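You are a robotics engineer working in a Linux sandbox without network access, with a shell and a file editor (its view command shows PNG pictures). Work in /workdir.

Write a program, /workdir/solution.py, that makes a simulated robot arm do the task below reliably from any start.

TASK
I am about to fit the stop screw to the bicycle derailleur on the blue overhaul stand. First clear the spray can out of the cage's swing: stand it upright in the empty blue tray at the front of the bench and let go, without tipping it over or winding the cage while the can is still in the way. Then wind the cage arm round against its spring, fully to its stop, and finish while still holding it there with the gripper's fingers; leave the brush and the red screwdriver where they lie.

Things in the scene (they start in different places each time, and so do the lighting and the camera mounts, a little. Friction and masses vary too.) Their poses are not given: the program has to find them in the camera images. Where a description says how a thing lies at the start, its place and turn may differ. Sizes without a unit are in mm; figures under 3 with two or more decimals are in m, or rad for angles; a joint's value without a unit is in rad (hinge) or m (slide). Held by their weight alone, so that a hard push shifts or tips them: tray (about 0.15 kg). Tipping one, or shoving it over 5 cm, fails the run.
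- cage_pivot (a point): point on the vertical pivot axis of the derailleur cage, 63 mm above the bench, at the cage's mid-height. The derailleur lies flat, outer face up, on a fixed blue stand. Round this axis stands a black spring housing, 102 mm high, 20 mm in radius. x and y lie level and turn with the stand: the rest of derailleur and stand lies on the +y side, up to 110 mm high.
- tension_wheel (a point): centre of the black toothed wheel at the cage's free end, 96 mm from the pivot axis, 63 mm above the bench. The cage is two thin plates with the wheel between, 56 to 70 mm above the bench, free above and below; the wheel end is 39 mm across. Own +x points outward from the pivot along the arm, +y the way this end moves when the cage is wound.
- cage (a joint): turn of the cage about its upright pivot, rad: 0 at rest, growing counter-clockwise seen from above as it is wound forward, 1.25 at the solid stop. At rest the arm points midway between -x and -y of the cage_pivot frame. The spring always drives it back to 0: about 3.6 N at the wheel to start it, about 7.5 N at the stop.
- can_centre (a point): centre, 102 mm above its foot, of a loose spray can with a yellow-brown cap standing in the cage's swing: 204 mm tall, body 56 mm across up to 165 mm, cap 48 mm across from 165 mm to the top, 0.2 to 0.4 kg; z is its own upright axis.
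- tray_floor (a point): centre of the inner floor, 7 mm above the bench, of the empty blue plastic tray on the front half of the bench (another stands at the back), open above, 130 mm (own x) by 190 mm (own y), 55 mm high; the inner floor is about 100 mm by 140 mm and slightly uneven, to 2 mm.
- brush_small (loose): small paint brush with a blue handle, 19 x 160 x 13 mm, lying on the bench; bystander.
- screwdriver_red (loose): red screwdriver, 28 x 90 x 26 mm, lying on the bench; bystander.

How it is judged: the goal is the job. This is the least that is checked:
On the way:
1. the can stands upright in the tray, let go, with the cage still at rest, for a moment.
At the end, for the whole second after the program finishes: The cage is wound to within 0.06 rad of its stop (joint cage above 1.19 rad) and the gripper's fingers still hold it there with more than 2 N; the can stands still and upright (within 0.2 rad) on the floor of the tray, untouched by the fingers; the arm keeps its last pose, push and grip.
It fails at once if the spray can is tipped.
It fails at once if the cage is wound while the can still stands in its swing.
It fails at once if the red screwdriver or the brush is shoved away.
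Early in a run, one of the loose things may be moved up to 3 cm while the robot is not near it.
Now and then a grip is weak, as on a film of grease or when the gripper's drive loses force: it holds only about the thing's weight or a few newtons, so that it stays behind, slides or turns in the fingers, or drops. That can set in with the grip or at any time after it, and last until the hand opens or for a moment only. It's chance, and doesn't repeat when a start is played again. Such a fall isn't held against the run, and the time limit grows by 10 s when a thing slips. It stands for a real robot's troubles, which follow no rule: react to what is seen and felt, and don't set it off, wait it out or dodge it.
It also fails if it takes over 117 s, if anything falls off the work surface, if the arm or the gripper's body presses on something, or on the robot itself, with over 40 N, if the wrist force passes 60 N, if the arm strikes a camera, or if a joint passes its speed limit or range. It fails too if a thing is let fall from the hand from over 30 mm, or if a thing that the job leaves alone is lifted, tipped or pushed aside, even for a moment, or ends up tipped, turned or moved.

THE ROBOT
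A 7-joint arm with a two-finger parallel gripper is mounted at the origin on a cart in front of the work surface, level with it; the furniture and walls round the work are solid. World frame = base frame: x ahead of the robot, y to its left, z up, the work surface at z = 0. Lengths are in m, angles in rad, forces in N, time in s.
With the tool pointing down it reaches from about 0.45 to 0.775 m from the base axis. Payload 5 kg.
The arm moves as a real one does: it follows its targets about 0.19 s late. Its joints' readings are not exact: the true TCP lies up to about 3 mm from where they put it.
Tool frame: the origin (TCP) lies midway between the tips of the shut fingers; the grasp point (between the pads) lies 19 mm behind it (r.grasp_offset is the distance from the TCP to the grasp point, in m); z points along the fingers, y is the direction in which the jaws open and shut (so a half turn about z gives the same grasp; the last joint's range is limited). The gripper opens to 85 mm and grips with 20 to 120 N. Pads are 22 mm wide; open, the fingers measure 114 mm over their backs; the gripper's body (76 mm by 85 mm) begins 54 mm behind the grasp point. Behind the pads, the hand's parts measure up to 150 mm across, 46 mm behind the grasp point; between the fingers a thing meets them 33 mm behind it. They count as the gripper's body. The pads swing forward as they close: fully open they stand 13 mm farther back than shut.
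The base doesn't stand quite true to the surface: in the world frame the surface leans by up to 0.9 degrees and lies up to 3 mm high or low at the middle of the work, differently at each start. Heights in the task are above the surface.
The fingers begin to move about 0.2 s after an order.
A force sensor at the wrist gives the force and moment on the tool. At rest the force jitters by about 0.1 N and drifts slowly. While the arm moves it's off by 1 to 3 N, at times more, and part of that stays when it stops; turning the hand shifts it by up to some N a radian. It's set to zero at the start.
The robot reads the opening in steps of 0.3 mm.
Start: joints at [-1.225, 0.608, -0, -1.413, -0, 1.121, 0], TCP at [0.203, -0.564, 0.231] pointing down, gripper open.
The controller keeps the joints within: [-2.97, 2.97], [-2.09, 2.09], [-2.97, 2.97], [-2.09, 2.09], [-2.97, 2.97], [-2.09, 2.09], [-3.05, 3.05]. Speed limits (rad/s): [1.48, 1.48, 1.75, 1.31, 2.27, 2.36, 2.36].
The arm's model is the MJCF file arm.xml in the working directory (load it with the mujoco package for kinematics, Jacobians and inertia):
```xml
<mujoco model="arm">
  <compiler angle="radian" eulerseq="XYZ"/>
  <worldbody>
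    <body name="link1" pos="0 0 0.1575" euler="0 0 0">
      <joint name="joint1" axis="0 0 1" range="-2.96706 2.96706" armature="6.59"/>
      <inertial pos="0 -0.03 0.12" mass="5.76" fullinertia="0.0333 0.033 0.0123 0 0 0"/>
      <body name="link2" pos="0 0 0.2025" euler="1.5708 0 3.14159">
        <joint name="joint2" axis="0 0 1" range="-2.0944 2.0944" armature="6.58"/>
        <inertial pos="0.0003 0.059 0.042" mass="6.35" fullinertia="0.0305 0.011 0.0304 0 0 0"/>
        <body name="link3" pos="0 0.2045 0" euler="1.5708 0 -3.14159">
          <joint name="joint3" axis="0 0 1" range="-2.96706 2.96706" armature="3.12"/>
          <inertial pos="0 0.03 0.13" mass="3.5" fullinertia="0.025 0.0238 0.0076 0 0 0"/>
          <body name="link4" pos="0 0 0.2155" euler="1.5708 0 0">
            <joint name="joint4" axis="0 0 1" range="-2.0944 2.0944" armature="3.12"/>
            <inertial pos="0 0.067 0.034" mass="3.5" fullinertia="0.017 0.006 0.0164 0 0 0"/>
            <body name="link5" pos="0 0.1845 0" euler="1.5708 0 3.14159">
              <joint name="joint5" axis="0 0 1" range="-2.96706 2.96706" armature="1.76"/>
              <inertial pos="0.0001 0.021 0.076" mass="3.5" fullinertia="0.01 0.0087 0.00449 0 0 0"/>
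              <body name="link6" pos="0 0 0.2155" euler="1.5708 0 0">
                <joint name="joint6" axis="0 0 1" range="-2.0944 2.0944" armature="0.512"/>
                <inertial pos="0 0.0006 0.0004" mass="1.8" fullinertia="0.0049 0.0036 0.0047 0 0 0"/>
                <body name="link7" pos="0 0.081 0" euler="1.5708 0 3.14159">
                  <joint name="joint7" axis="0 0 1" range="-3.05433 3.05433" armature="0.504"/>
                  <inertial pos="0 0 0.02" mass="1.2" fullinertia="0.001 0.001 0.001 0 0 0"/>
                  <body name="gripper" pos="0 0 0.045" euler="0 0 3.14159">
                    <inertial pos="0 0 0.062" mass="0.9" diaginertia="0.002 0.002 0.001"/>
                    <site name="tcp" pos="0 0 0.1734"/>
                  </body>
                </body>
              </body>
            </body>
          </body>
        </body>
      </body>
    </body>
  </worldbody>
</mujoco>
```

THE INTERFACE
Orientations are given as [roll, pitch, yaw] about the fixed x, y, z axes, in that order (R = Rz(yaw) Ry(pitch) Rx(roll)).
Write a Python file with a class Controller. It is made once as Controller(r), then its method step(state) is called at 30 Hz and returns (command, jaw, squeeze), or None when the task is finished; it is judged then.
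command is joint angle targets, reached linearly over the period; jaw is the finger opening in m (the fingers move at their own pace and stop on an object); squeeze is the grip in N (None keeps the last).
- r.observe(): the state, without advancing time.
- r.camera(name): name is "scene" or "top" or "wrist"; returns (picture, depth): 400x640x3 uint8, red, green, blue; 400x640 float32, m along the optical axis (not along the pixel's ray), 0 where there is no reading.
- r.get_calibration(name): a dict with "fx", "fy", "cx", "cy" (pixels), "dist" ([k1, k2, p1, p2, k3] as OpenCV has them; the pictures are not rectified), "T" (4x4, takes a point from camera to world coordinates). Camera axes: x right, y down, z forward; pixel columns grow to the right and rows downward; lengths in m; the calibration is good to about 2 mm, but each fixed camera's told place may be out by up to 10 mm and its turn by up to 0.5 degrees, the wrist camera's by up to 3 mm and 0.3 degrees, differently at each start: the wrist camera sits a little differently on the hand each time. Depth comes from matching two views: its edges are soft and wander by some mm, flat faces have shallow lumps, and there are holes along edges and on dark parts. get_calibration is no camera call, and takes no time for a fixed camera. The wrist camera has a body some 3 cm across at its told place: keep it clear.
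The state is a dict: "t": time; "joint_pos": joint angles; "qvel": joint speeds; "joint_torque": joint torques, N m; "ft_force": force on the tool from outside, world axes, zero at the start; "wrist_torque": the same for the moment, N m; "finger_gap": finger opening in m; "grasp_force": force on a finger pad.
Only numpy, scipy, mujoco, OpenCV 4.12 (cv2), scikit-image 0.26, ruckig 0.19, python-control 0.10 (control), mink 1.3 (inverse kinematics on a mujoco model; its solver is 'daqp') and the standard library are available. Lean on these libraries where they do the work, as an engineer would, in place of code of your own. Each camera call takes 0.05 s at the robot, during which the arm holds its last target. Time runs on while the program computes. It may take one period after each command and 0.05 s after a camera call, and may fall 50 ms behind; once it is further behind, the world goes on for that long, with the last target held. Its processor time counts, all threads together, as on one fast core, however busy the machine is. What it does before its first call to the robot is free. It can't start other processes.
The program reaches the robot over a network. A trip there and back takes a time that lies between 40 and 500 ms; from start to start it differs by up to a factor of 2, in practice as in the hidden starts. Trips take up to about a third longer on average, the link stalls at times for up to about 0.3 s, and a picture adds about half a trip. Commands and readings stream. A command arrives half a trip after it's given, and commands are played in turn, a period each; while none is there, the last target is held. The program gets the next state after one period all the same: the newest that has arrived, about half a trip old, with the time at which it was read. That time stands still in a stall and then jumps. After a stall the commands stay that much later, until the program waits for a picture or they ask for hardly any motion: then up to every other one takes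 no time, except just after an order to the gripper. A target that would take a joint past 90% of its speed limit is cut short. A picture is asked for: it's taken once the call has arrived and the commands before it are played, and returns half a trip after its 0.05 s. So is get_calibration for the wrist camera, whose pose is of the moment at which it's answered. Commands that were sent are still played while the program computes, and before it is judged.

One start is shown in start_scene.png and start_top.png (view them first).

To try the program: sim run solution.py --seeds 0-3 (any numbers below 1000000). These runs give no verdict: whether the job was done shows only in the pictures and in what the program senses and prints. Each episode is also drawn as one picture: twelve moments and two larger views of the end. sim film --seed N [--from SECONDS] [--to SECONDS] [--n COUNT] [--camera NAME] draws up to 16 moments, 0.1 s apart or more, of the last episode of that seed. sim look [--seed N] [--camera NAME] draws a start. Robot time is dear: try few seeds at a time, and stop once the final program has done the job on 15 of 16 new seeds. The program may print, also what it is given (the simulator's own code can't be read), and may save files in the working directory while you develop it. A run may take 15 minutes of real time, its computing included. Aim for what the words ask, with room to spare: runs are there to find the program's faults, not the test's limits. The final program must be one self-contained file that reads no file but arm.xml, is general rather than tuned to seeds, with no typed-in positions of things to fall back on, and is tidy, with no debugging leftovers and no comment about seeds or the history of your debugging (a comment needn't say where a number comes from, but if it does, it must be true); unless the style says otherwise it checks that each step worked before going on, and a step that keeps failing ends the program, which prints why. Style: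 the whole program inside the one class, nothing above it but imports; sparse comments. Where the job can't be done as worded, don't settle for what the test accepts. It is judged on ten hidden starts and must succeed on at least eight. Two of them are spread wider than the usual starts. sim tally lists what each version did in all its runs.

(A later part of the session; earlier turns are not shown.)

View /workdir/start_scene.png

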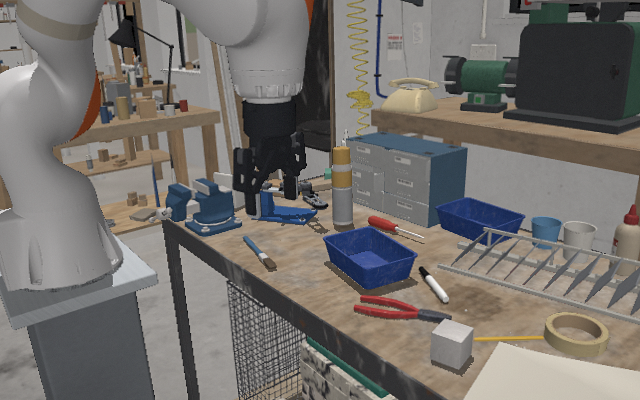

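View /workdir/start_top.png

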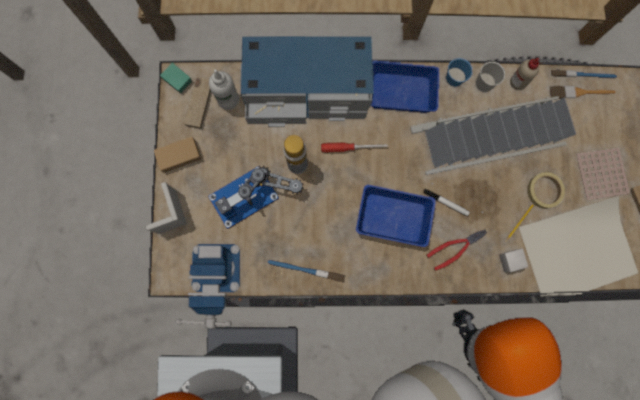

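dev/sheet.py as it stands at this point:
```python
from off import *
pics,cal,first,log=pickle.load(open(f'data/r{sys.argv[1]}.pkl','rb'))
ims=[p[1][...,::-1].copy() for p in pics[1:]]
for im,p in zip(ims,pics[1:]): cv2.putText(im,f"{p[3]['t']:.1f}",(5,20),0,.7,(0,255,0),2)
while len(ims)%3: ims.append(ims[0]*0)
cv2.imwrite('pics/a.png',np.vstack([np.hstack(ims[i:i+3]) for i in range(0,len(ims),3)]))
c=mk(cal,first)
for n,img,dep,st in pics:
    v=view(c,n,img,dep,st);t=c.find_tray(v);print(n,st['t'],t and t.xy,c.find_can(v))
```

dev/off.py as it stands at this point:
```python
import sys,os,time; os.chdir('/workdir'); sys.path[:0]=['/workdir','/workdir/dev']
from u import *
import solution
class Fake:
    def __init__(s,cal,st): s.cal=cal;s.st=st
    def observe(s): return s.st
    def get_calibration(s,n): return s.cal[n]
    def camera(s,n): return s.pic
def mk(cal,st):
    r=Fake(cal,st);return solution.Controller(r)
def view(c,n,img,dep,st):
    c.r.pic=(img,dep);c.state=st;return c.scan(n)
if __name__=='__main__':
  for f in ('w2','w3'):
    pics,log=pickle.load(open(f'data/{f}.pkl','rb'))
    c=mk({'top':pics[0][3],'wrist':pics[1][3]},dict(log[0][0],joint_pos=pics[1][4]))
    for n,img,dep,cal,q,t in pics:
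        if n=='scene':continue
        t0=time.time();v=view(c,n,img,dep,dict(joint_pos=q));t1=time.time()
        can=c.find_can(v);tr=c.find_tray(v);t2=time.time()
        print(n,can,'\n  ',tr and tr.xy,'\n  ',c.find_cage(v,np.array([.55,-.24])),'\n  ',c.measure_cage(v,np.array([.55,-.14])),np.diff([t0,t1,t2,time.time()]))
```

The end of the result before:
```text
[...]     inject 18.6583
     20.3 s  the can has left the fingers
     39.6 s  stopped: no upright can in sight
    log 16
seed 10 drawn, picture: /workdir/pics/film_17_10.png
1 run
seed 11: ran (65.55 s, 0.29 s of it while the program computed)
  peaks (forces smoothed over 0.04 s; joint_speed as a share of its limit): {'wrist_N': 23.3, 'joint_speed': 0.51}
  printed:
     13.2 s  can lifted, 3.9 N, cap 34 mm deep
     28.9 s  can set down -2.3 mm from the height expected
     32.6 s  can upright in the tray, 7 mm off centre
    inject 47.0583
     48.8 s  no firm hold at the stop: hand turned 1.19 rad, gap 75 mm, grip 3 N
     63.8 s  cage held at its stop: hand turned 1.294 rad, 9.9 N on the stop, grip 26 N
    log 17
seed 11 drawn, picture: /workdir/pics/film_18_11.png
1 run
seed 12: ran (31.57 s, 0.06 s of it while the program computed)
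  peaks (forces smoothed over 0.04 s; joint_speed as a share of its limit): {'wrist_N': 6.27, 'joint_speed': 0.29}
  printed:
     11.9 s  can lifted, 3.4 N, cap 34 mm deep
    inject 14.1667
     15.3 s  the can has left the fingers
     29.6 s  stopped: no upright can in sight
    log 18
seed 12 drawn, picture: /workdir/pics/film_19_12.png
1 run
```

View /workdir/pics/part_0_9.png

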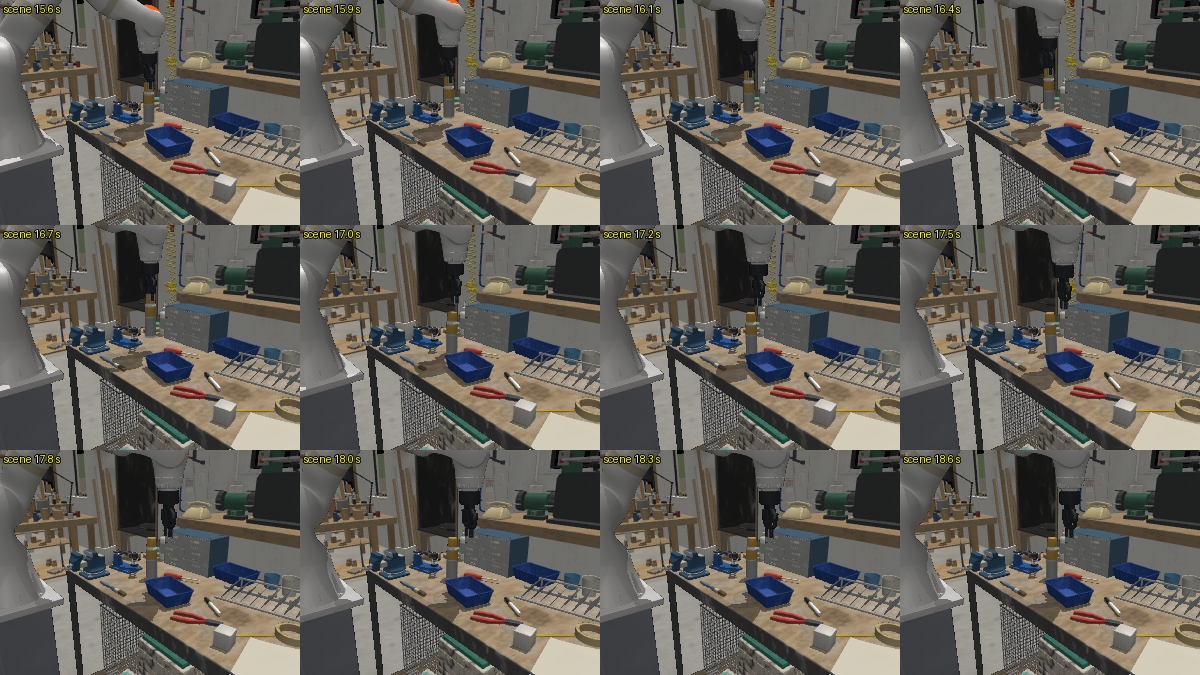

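```bash
cd /workdir; sim film --seed 10 --from 19.2 --to 22 --n 12; sim film --seed 12 --from 14.3 --to 16.5 --n 12; cd dev; python sheet.py 16; cp ../pics/a.png ../pics/b.png; python sheet.py 18 >/dev/null
```

View /workdir/pics/b.png

View /workdir/pics/a.png

```text
picture: /workdir/pics/part_1_10.png
picture: /workdir/pics/part_2_12.png
top 0.2417 [ 0.4933 -0.4087] namespace(xy=array([ 0.506 , -0.2288]), z=np.float64(0.2046833634376526), height=np.float64(0.2030581757573595), tilt=0.08625226467847824)
wrist 3.8583 [ 0.4926 -0.4106] namespace(xy=array([ 0.5055, -0.2338]), z=np.float64(0.20637014508247375), height=np.float64(0.20312350747869334), tilt=0.015802297741174698)
wrist 7.0583 [ 0.5006 -0.4291] namespace(xy=array([ 0.5072, -0.2299]), z=np.float64(0.20598597824573517), height=np.float64(0.20316070013949475), tilt=0.006343217100948095)
wrist 13.3 [ 0.5012 -0.4287] namespace(xy=array([ 0.5085, -0.2279]), z=np.float64(0.21535439789295197), height=np.float64(0.21264213812421207), tilt=0.007543486542999744)
wrist 17.3417 [ 0.4997 -0.4307] None
wrist 20.2583 [ 0.5035 -0.4343] None
wrist 24.7917 [ 0.5033 -0.4346] None
wrist 28.1 [ 0.5048 -0.4329] None
wrist 31.3833 [ 0.5033 -0.4344] None
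wrist 33.2083 [ 0.5031 -0.4345] None
wrist 36.3583 [ 0.5047 -0.433 ] None
wrist 39.6 [ 0.5033 -0.4343] None
```

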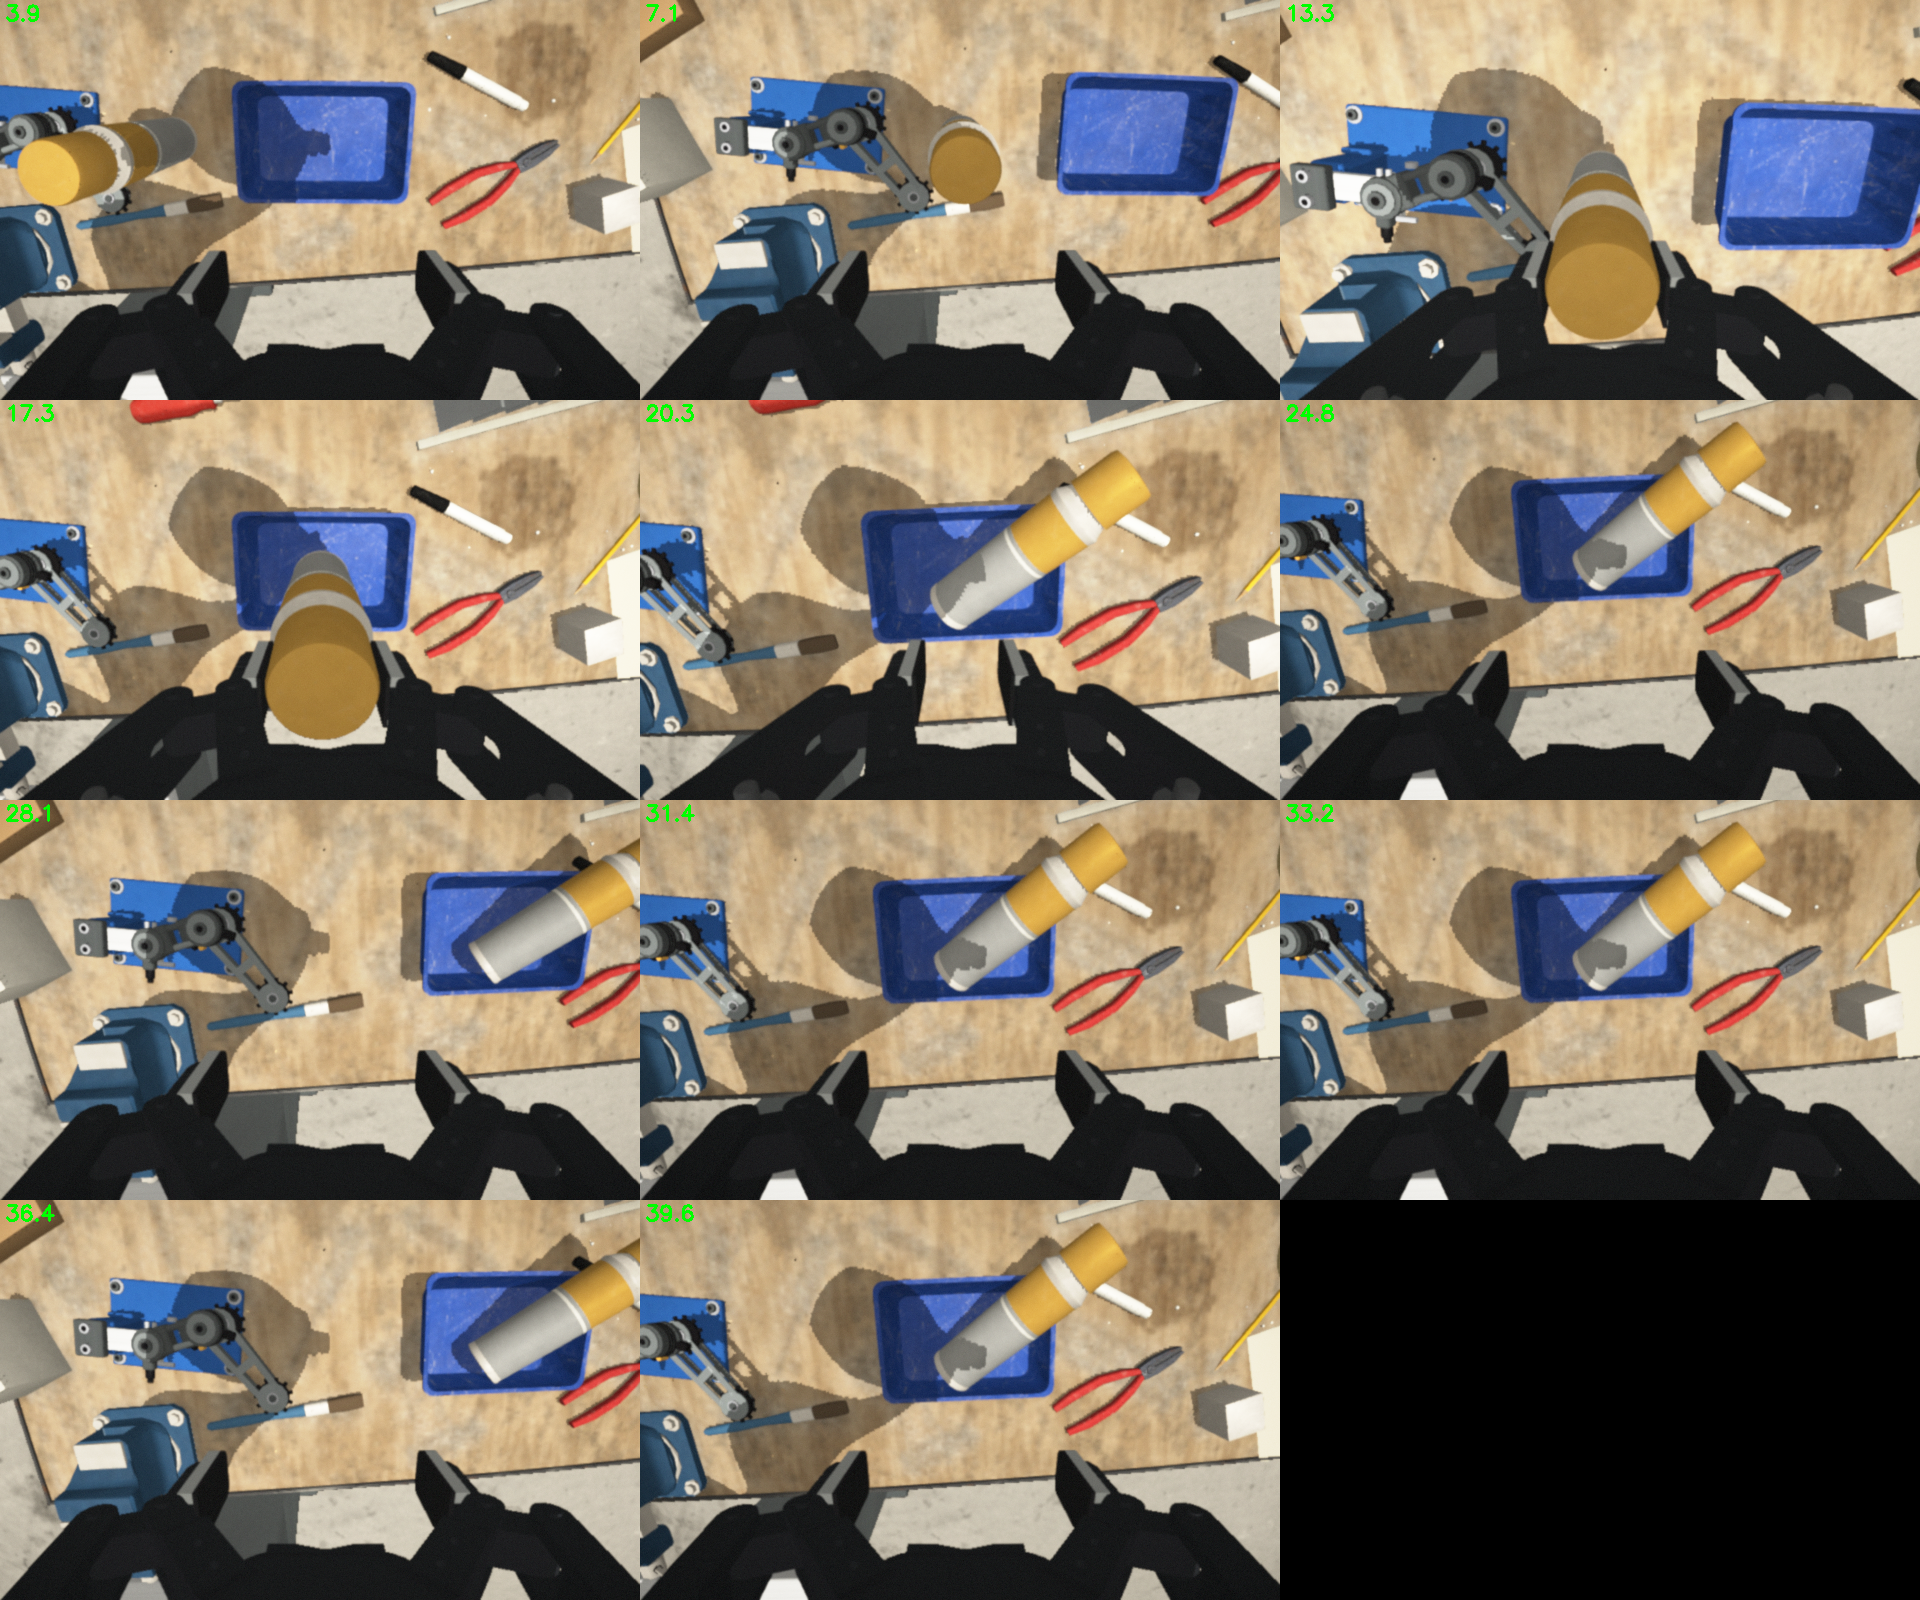

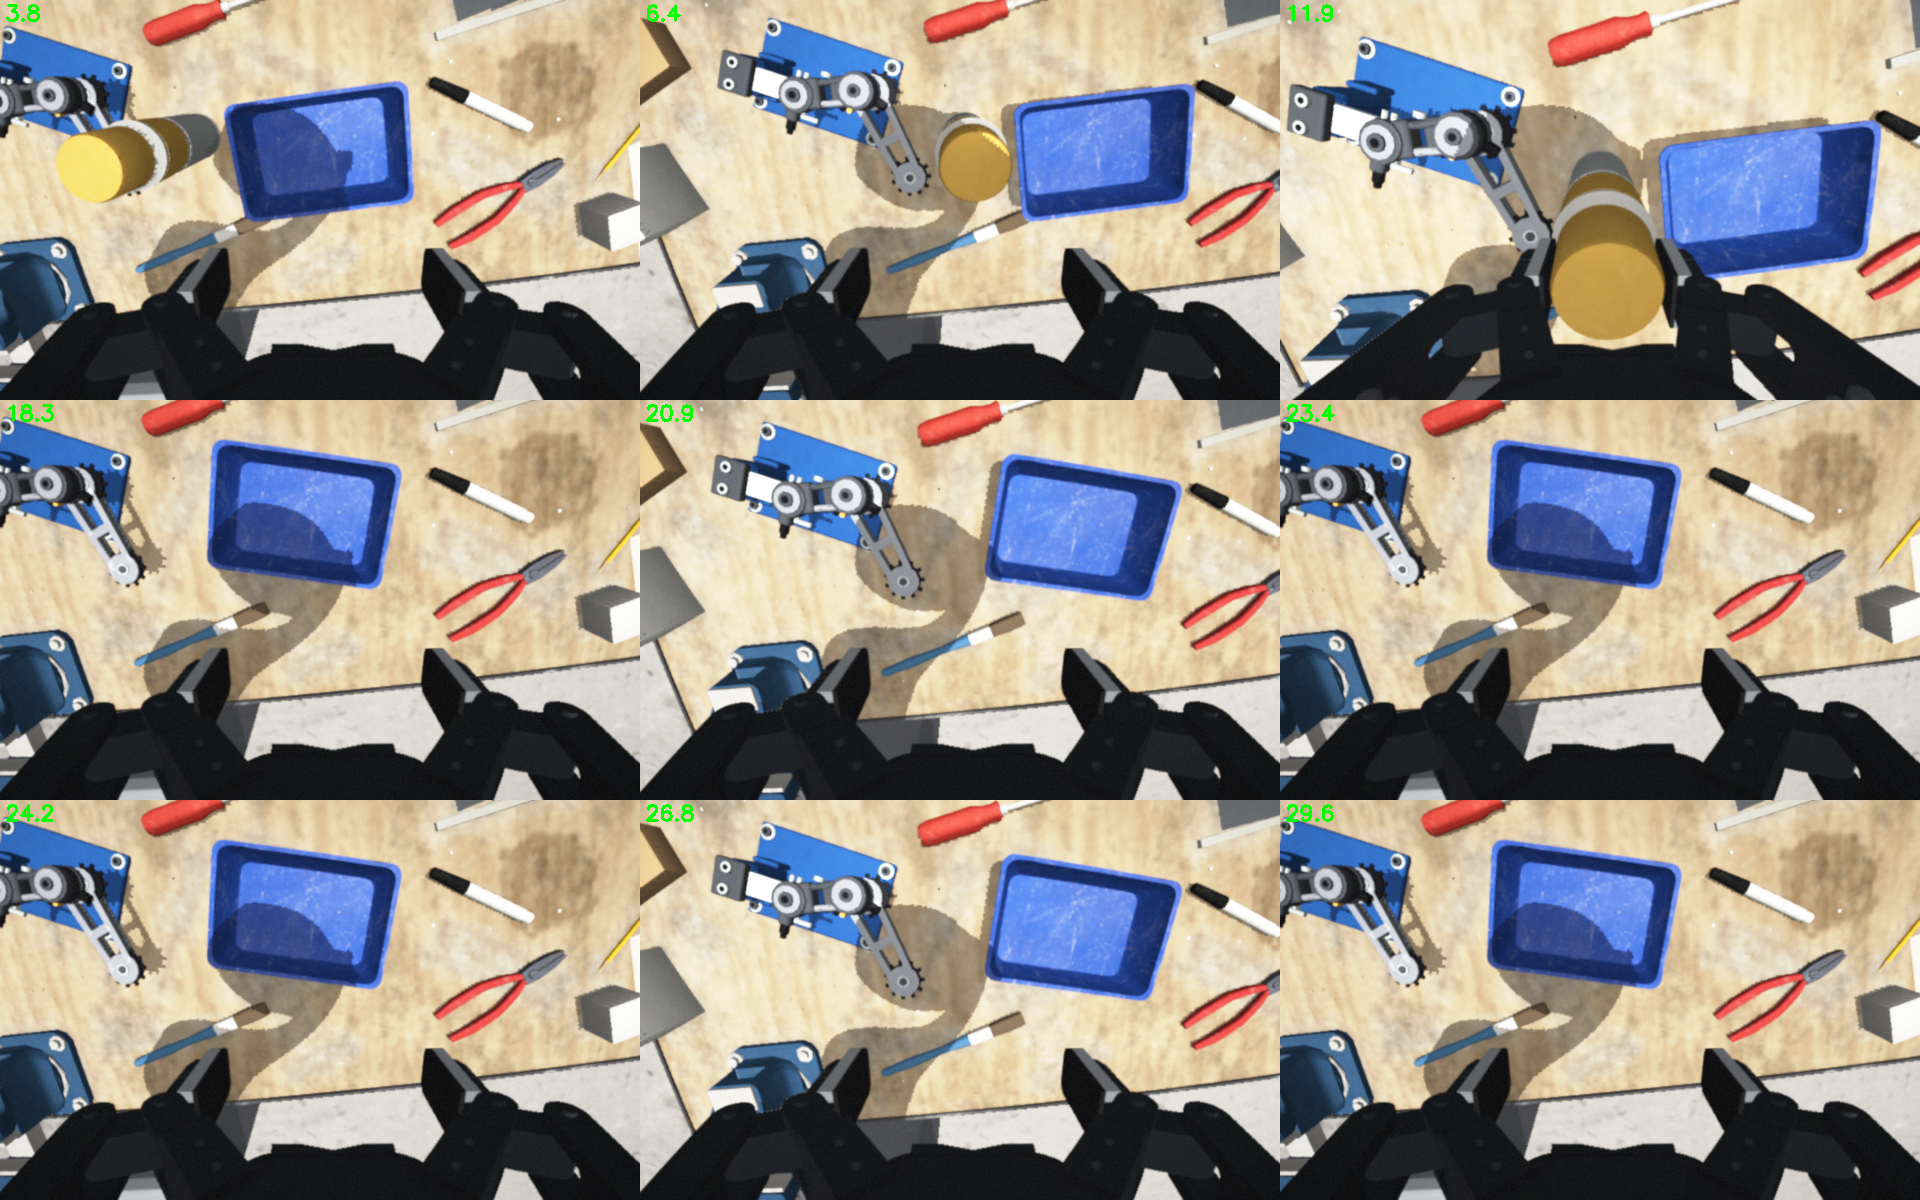

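View /workdir/pics/part_1_10.png

View /workdir/pics/part_2_12.png

```bash
cd /workdir/dev; cat > floor.py <<'E'
from off import *
S=np.zeros((41,29));N=S.copy();L=[]
for k in range(4,19):
  pics,cal,first,log=pickle.load(open(f'data/r{k}.pkl','rb'))
  c=mk(cal,first)
  if len(pics)<3: continue
  n,img,dep,st=pics[1]
  v=view(c,n,img,dep,st);t=c.find_tray(v)
  ax=t.axes*np.sign(t.axes[0,0])
  uv=(v.points[v.valid][:,:2]-t.xy)@ax.T;h=v.height[v.valid]
  i=np.round(uv[:,1]/.005).astype(int)+20;j=np.round(uv[:,0]/.005).astype(int)+14
  ok=(i>=0)&(i<41)&(j>=0)&(j<29)
  np.add.at(S,(i[ok],j[ok]),h[ok]);np.add.at(N,(i[ok],j[ok]),1)
  for n,img,dep,st in pics[3:]:
    v=view(c,n,img,dep,st);can=c.find_can(v);t2=c.find_tray(v)
    if can and t2 and np.linalg.norm(can.xy-t2.xy)<.05: print(k,ax@(can.xy-t2.xy),can.height,can.tilt)
np.set_printoptions(precision=1,linewidth=200)
print((S/np.maximum(N,1)*1e3)[3:-3,2:-2])
E
python floor.py
```

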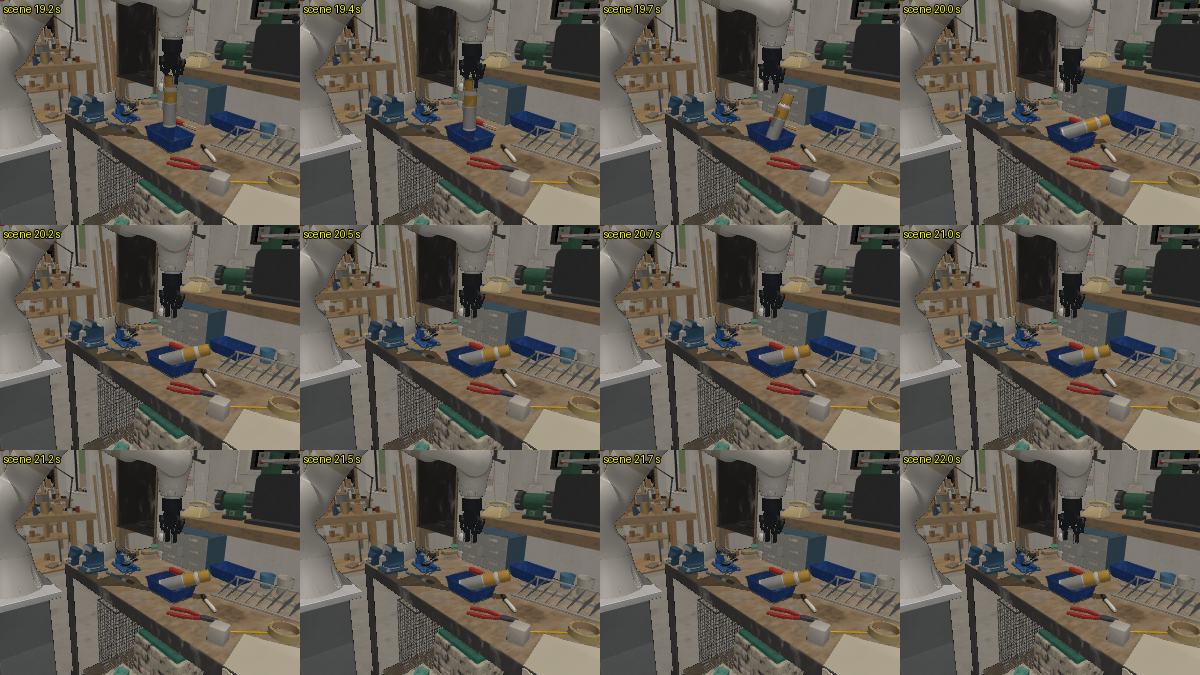

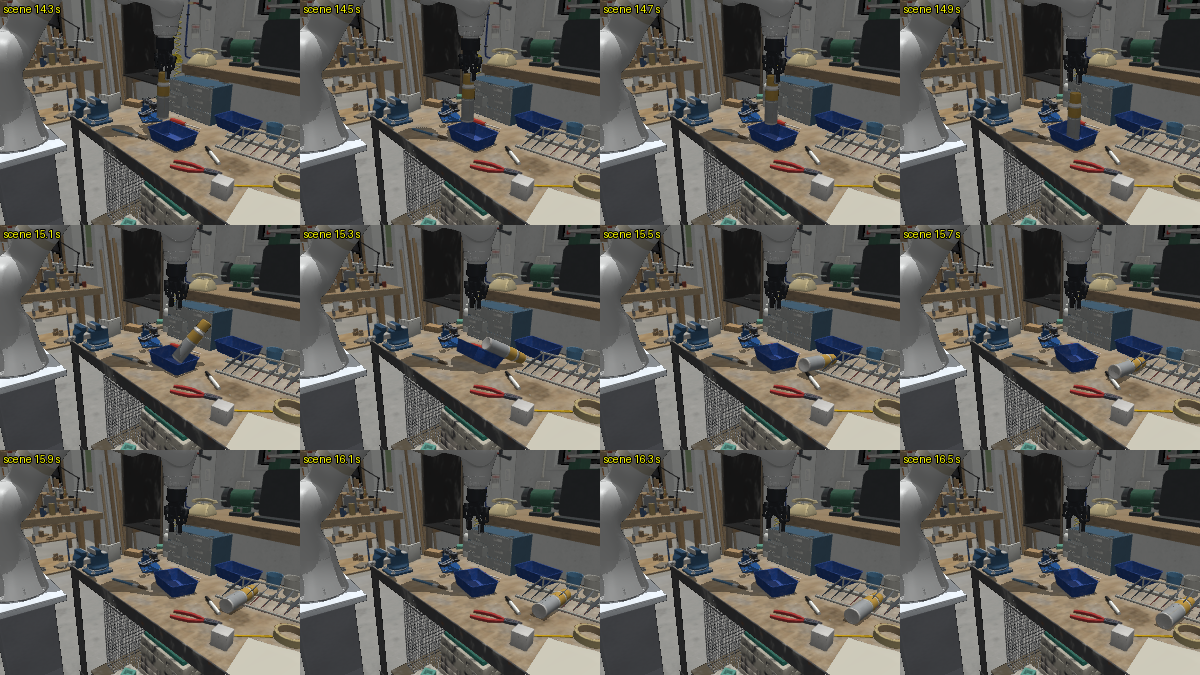

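```text
4 [0.001  0.0074] 0.2095046576076326 0.054857950657606125
6 [ 0.0083 -0.002 ] 0.20908423930084533 0.06583181768655777
7 [ 0.007  -0.0024] 0.2091885009827765 0.03565162792801857
8 [ 0.0075 -0.003 ] 0.20879041394874323 0.05085882544517517
9 [ 0.0085 -0.0029] 0.20839412924880593 0.05873219296336174
10 [ 0.0068 -0.0017] 0.20885029954666548 0.01786530390381813
11 [ 0.0074 -0.005 ] 0.2092401637861979 0.05259273573756218
12 [ 0.0087 -0.0032] 0.20928407600917706 0.07554589211940765
13 [ 0.0077 -0.002 ] 0.2084839646899696 0.05373329669237137
14 [ 0.0066 -0.0027] 0.20925124413047294 0.0355258509516716
17 [ 0.0071 -0.0014] 0.20871247170720245 0.03433053940534592
[[ 66.2  49.   44.6 199.8  40.7  42.8  57.5 119.5 129.2 185.6 209.   64.9  33.8  33.9  34.2  33.4  34.3  34.9  35.6  33.8  34.1  34.4  38.2  48.2  57. ]
 [133.2  59.1  33.1 261.   21.8  36.9  57.3  67.6  63.1 113.6 144.2  10.7  11.3  11.9  12.3  12.4  11.9  12.6  15.2  12.2  11.8  14.5  21.6  35.4  52.9]
 [146.5 149.5 238.  298.1  16.2  62.7 158.4 185.2 118.9 113.6 256.5   4.    3.    3.1   5.1   4.1   4.7   5.6  12.5   3.5   5.4  10.7  10.4  26.8  54.4]
 [146.2 140.2 220.2 246.7  70.5  57.9  51.3 220.1 250.5 259.6 226.6   2.9   3.    2.9   3.    6.8   5.3   8.3  13.7   3.2   8.3   8.4   4.9  23.4  52. ]
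 [142.2  97.1 157.  276.4 273.  238.8 180.7 272.7 311.3 287.  209.4  38.9   4.1   3.1   3.1   8.1   4.4   6.9  12.    8.2  69.5  30.4   9.7  23.3  55.6]
 [147.4 131.6 191.8 287.2 308.7 277.9 286.3 292.  319.8 300.  274.3   7.2   2.8   3.    3.1  11.4  10.9   8.4  31.5 200.4 194.3  73.8   5.4  29.7  57.5]
 [255.9 180.2 268.8 293.3 287.5 275.1 305.7 307.  316.5 239.3 294.6   2.9   2.8   3.    3.1   8.6  12.   10.5  24.1 184.4 175.7 108.1   7.8  54.4  53.6]
 [270.4 240.8 235.4 242.1 281.1 300.  306.6 262.3 249.3 177.2 290.7   4.    2.9   4.2   3.1   3.1  34.1  59.9 123.8 169.9 198.6 161.3  34.2 236.7  49.1]
 [232.8 252.8 293.8 150.1 278.4 282.6 172.2 130.8 289.2 230.9 282.4   2.9   4.1   5.5   6.8   3.2 139.   79.2  41.7 143.3 219.2 284.1 297.5 167.   48.8]
 [258.4 213.8 303.6 240.9 254.4 297.3 265.4 264.9 296.7 231.8 276.9  92.7   6.7   5.4   4.3   3.3   9.3 190.2  50.7  40.7 164.5 227.5 139.8  21.6  49.1]
 [264.4 258.2 274.4 257.2 241.8 296.3 267.4 183.4 295.7 283.1 146.7 243.8   5.4   3.    8.2   5.8  18.6 115.7 211.1 202.7 237.3  24.4   4.1  21.4  49.3]
 [246.1 224.2 253.2 287.9 291.2 284.2 296.7 120.5 280.5 306.8 232.4 280.9   3.1   4.4   4.5   4.6   4.7  35.5 122.4 246.4  20.8   3.7   4.1  21.7  49.1]
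 [218.  178.1 267.8 277.7 305.1 302.4 298.5 283.2 228.2 312.8 283.7 292.7  15.6   3.1  12.1   7.1   5.8  27.6 104.  176.9   3.5   3.6   4.3  22.4  49.5]
 [215.1 179.2 288.6 201.3 318.5 284.5 317.  308.8  84.8 309.8 288.4 253.4 207.4  11.   15.9  10.9  13.4  64.9 282.3 147.7   3.5   3.6   4.3  21.5  49.3]
 [ 89.5 135.6 307.6 182.1 283.6 308.7 307.5 318.6 248.6 301.5 308.1 176.1 257.4  12.   23.3 157.7  44.3 288.2 184.    3.4   3.5   3.6   4.1  20.7  48.5]
 [ 56.   64.6 223.1 306.5 303.1 266.3 308.6 294.4 319.9 296.6 311.  170.4 187.7  26.3 273.  188.7 239.4 219.6   3.3   3.4   3.5   3.5   4.   21.6  49.1]
 [ 59.3  86.7 204.  285.4 312.  311.2 311.1 230.6 328.3 292.3 269.9 220.8  35.6 275.  192.2 161.2 257.1  10.3   3.4   3.5   3.5   3.5   4.5  23.5  49.6]
 [ 57.2  42.7 270.5 293.9 266.4 302.3 312.  314.3 319.5 296.2 161.2 270.7 281.4 191.6   3.2  67.2   4.7   3.5   3.4   3.5   3.6   3.7   4.5  23.3  49.8]
 [ 55.4  39.4 267.4 306.4 243.7 173.7 312.4 315.1 322.8 266.2 146.  306.5 156.6   3.1   3.2   3.4   3.3   3.4   3.4   3.5   3.6   3.6   4.2  21.8  49.3]
 [ 60.9  49.1 250.  298.3 288.4 228.3 304.5 313.6 325.5 311.2 271.4 297.7 192.3 155.5   3.3   3.2   3.2   3.3   3.4   3.5   3.6   3.6   4.2  21.5  48.9]
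 [ 61.8  43.2 221.4 303.9 230.5 285.3 302.2 268.3 307.4 324.6 307.  323.2 246.9 256.9   3.2   3.2   3.2   3.3   3.5   3.4   3.6   3.6   4.3  21.7  48.5]
 [ 60.7  35.6 235.  290.8 276.  296.3 300.4 216.5 283.4 322.3 328.6 325.7 279.  232.6   3.2   3.3   3.4   3.4   3.3   3.4   3.5   3.6   4.3  21.9  49.3]
 [ 62.  170.5 220.  279.5 303.7 287.8 286.4 205.1 292.9 324.5 296.3 312.3 321.9 244.3   3.2   3.3   3.4   3.3   3.4   3.6   3.6   3.6   4.3  21.4  49.2]
 [126.5 206.2 238.5 293.8 294.9 315.3 267.7 162.1 292.2 324.3 110.1 303.9 313.2 294.1   3.3   3.4   3.4   3.4   3.4   3.6   3.5   3.7   4.2  21.2  48.8]
 [ 92.8 163.6 226.1 308.9 235.9 318.8 163.1  55.2 168.2 320.9 141.  281.7 294.7 289.8   3.2   3.5   3.4   3.5   3.6   3.6   3.6   3.6   4.2  21.5  49. ]
 [ 84.5  71.1 198.1 292.  301.2 309.5 218.  202.9 234.6 301.6 275.3 283.1 271.4 286.2  18.2   3.3   3.4   3.5   3.5   3.5   3.5   3.7   4.4  22.6  49.7]
 [115.8  86.6 258.1 307.1 271.1 297.1 271.5 259.2 279.4 282.8 261.4 276.2 275.4 249.4 173.8   3.3   3.3   3.4   3.6   3.5   3.6   3.6   4.6  23.1  49.6]
 [167.8 221.8 243.8 227.7 255.2 288.7 289.  187.1 285.9 263.  278.2 274.  271.5 291.7 136.7 135.5   3.4   3.4   3.5   3.5   3.6   3.7   4.6  23.1  49.1]
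 [ 99.6 211.  225.1 205.3 193.6 278.3 296.7 255.  276.5 248.3 275.9 273.9 279.  294.  305.3 298.2  41.1   3.3   3.4   3.4   3.6   3.7   4.6  22.7  49.2]
 [155.4 117.2  70.6  78.9 146.4 255.7 257.9 283.2 290.1 296.8 300.7 303.4 303.3 258.3 297.2 243.6 278.3   3.3   3.4   3.4   3.5   3.5   4.8  22.6  49.3]
 [264.5  74.9 122.3 184.4 277.  274.5 284.5 294.2 317.4 270.6 311.8 309.5 313.3 303.6 282.6 307.6 148.4   3.4   3.5   3.5   3.5   3.6   4.8  22.2  49.2]
 [276.6  39.4 112.  187.2 268.7 282.8 304.4 165.9 315.3 256.1 283.1 273.6 298.9 306.8 116.1 283.4 244.2   3.4   3.5   3.5   3.5   3.6   5.   22.4  49.7]
 [265.2  54.3 165.9 169.6 187.9  64.8 297.7  67.  288.3 220.6 185.7 236.6 238.7 202.1  38.   34.2 153.8   3.4   3.5   3.7   3.6   4.    9.   26.1  50. ]
 [110.4  41.5 110.8 121.1  34.8  18.6 180.2  74.5  43.4 135.8 101.   46.8 129.2  62.9  19.   29.4  37.   10.3  10.6  10.8  10.7  12.9  20.9  35.1  52.1]
 [ 58.5  47.5  45.9  45.3  35.3  37.5  71.5  45.5  37.1  40.   48.   41.4  37.9  44.5  35.7  38.7  39.7  32.2  31.9  31.8  32.3  33.5  37.9  47.7  55.4]]
```

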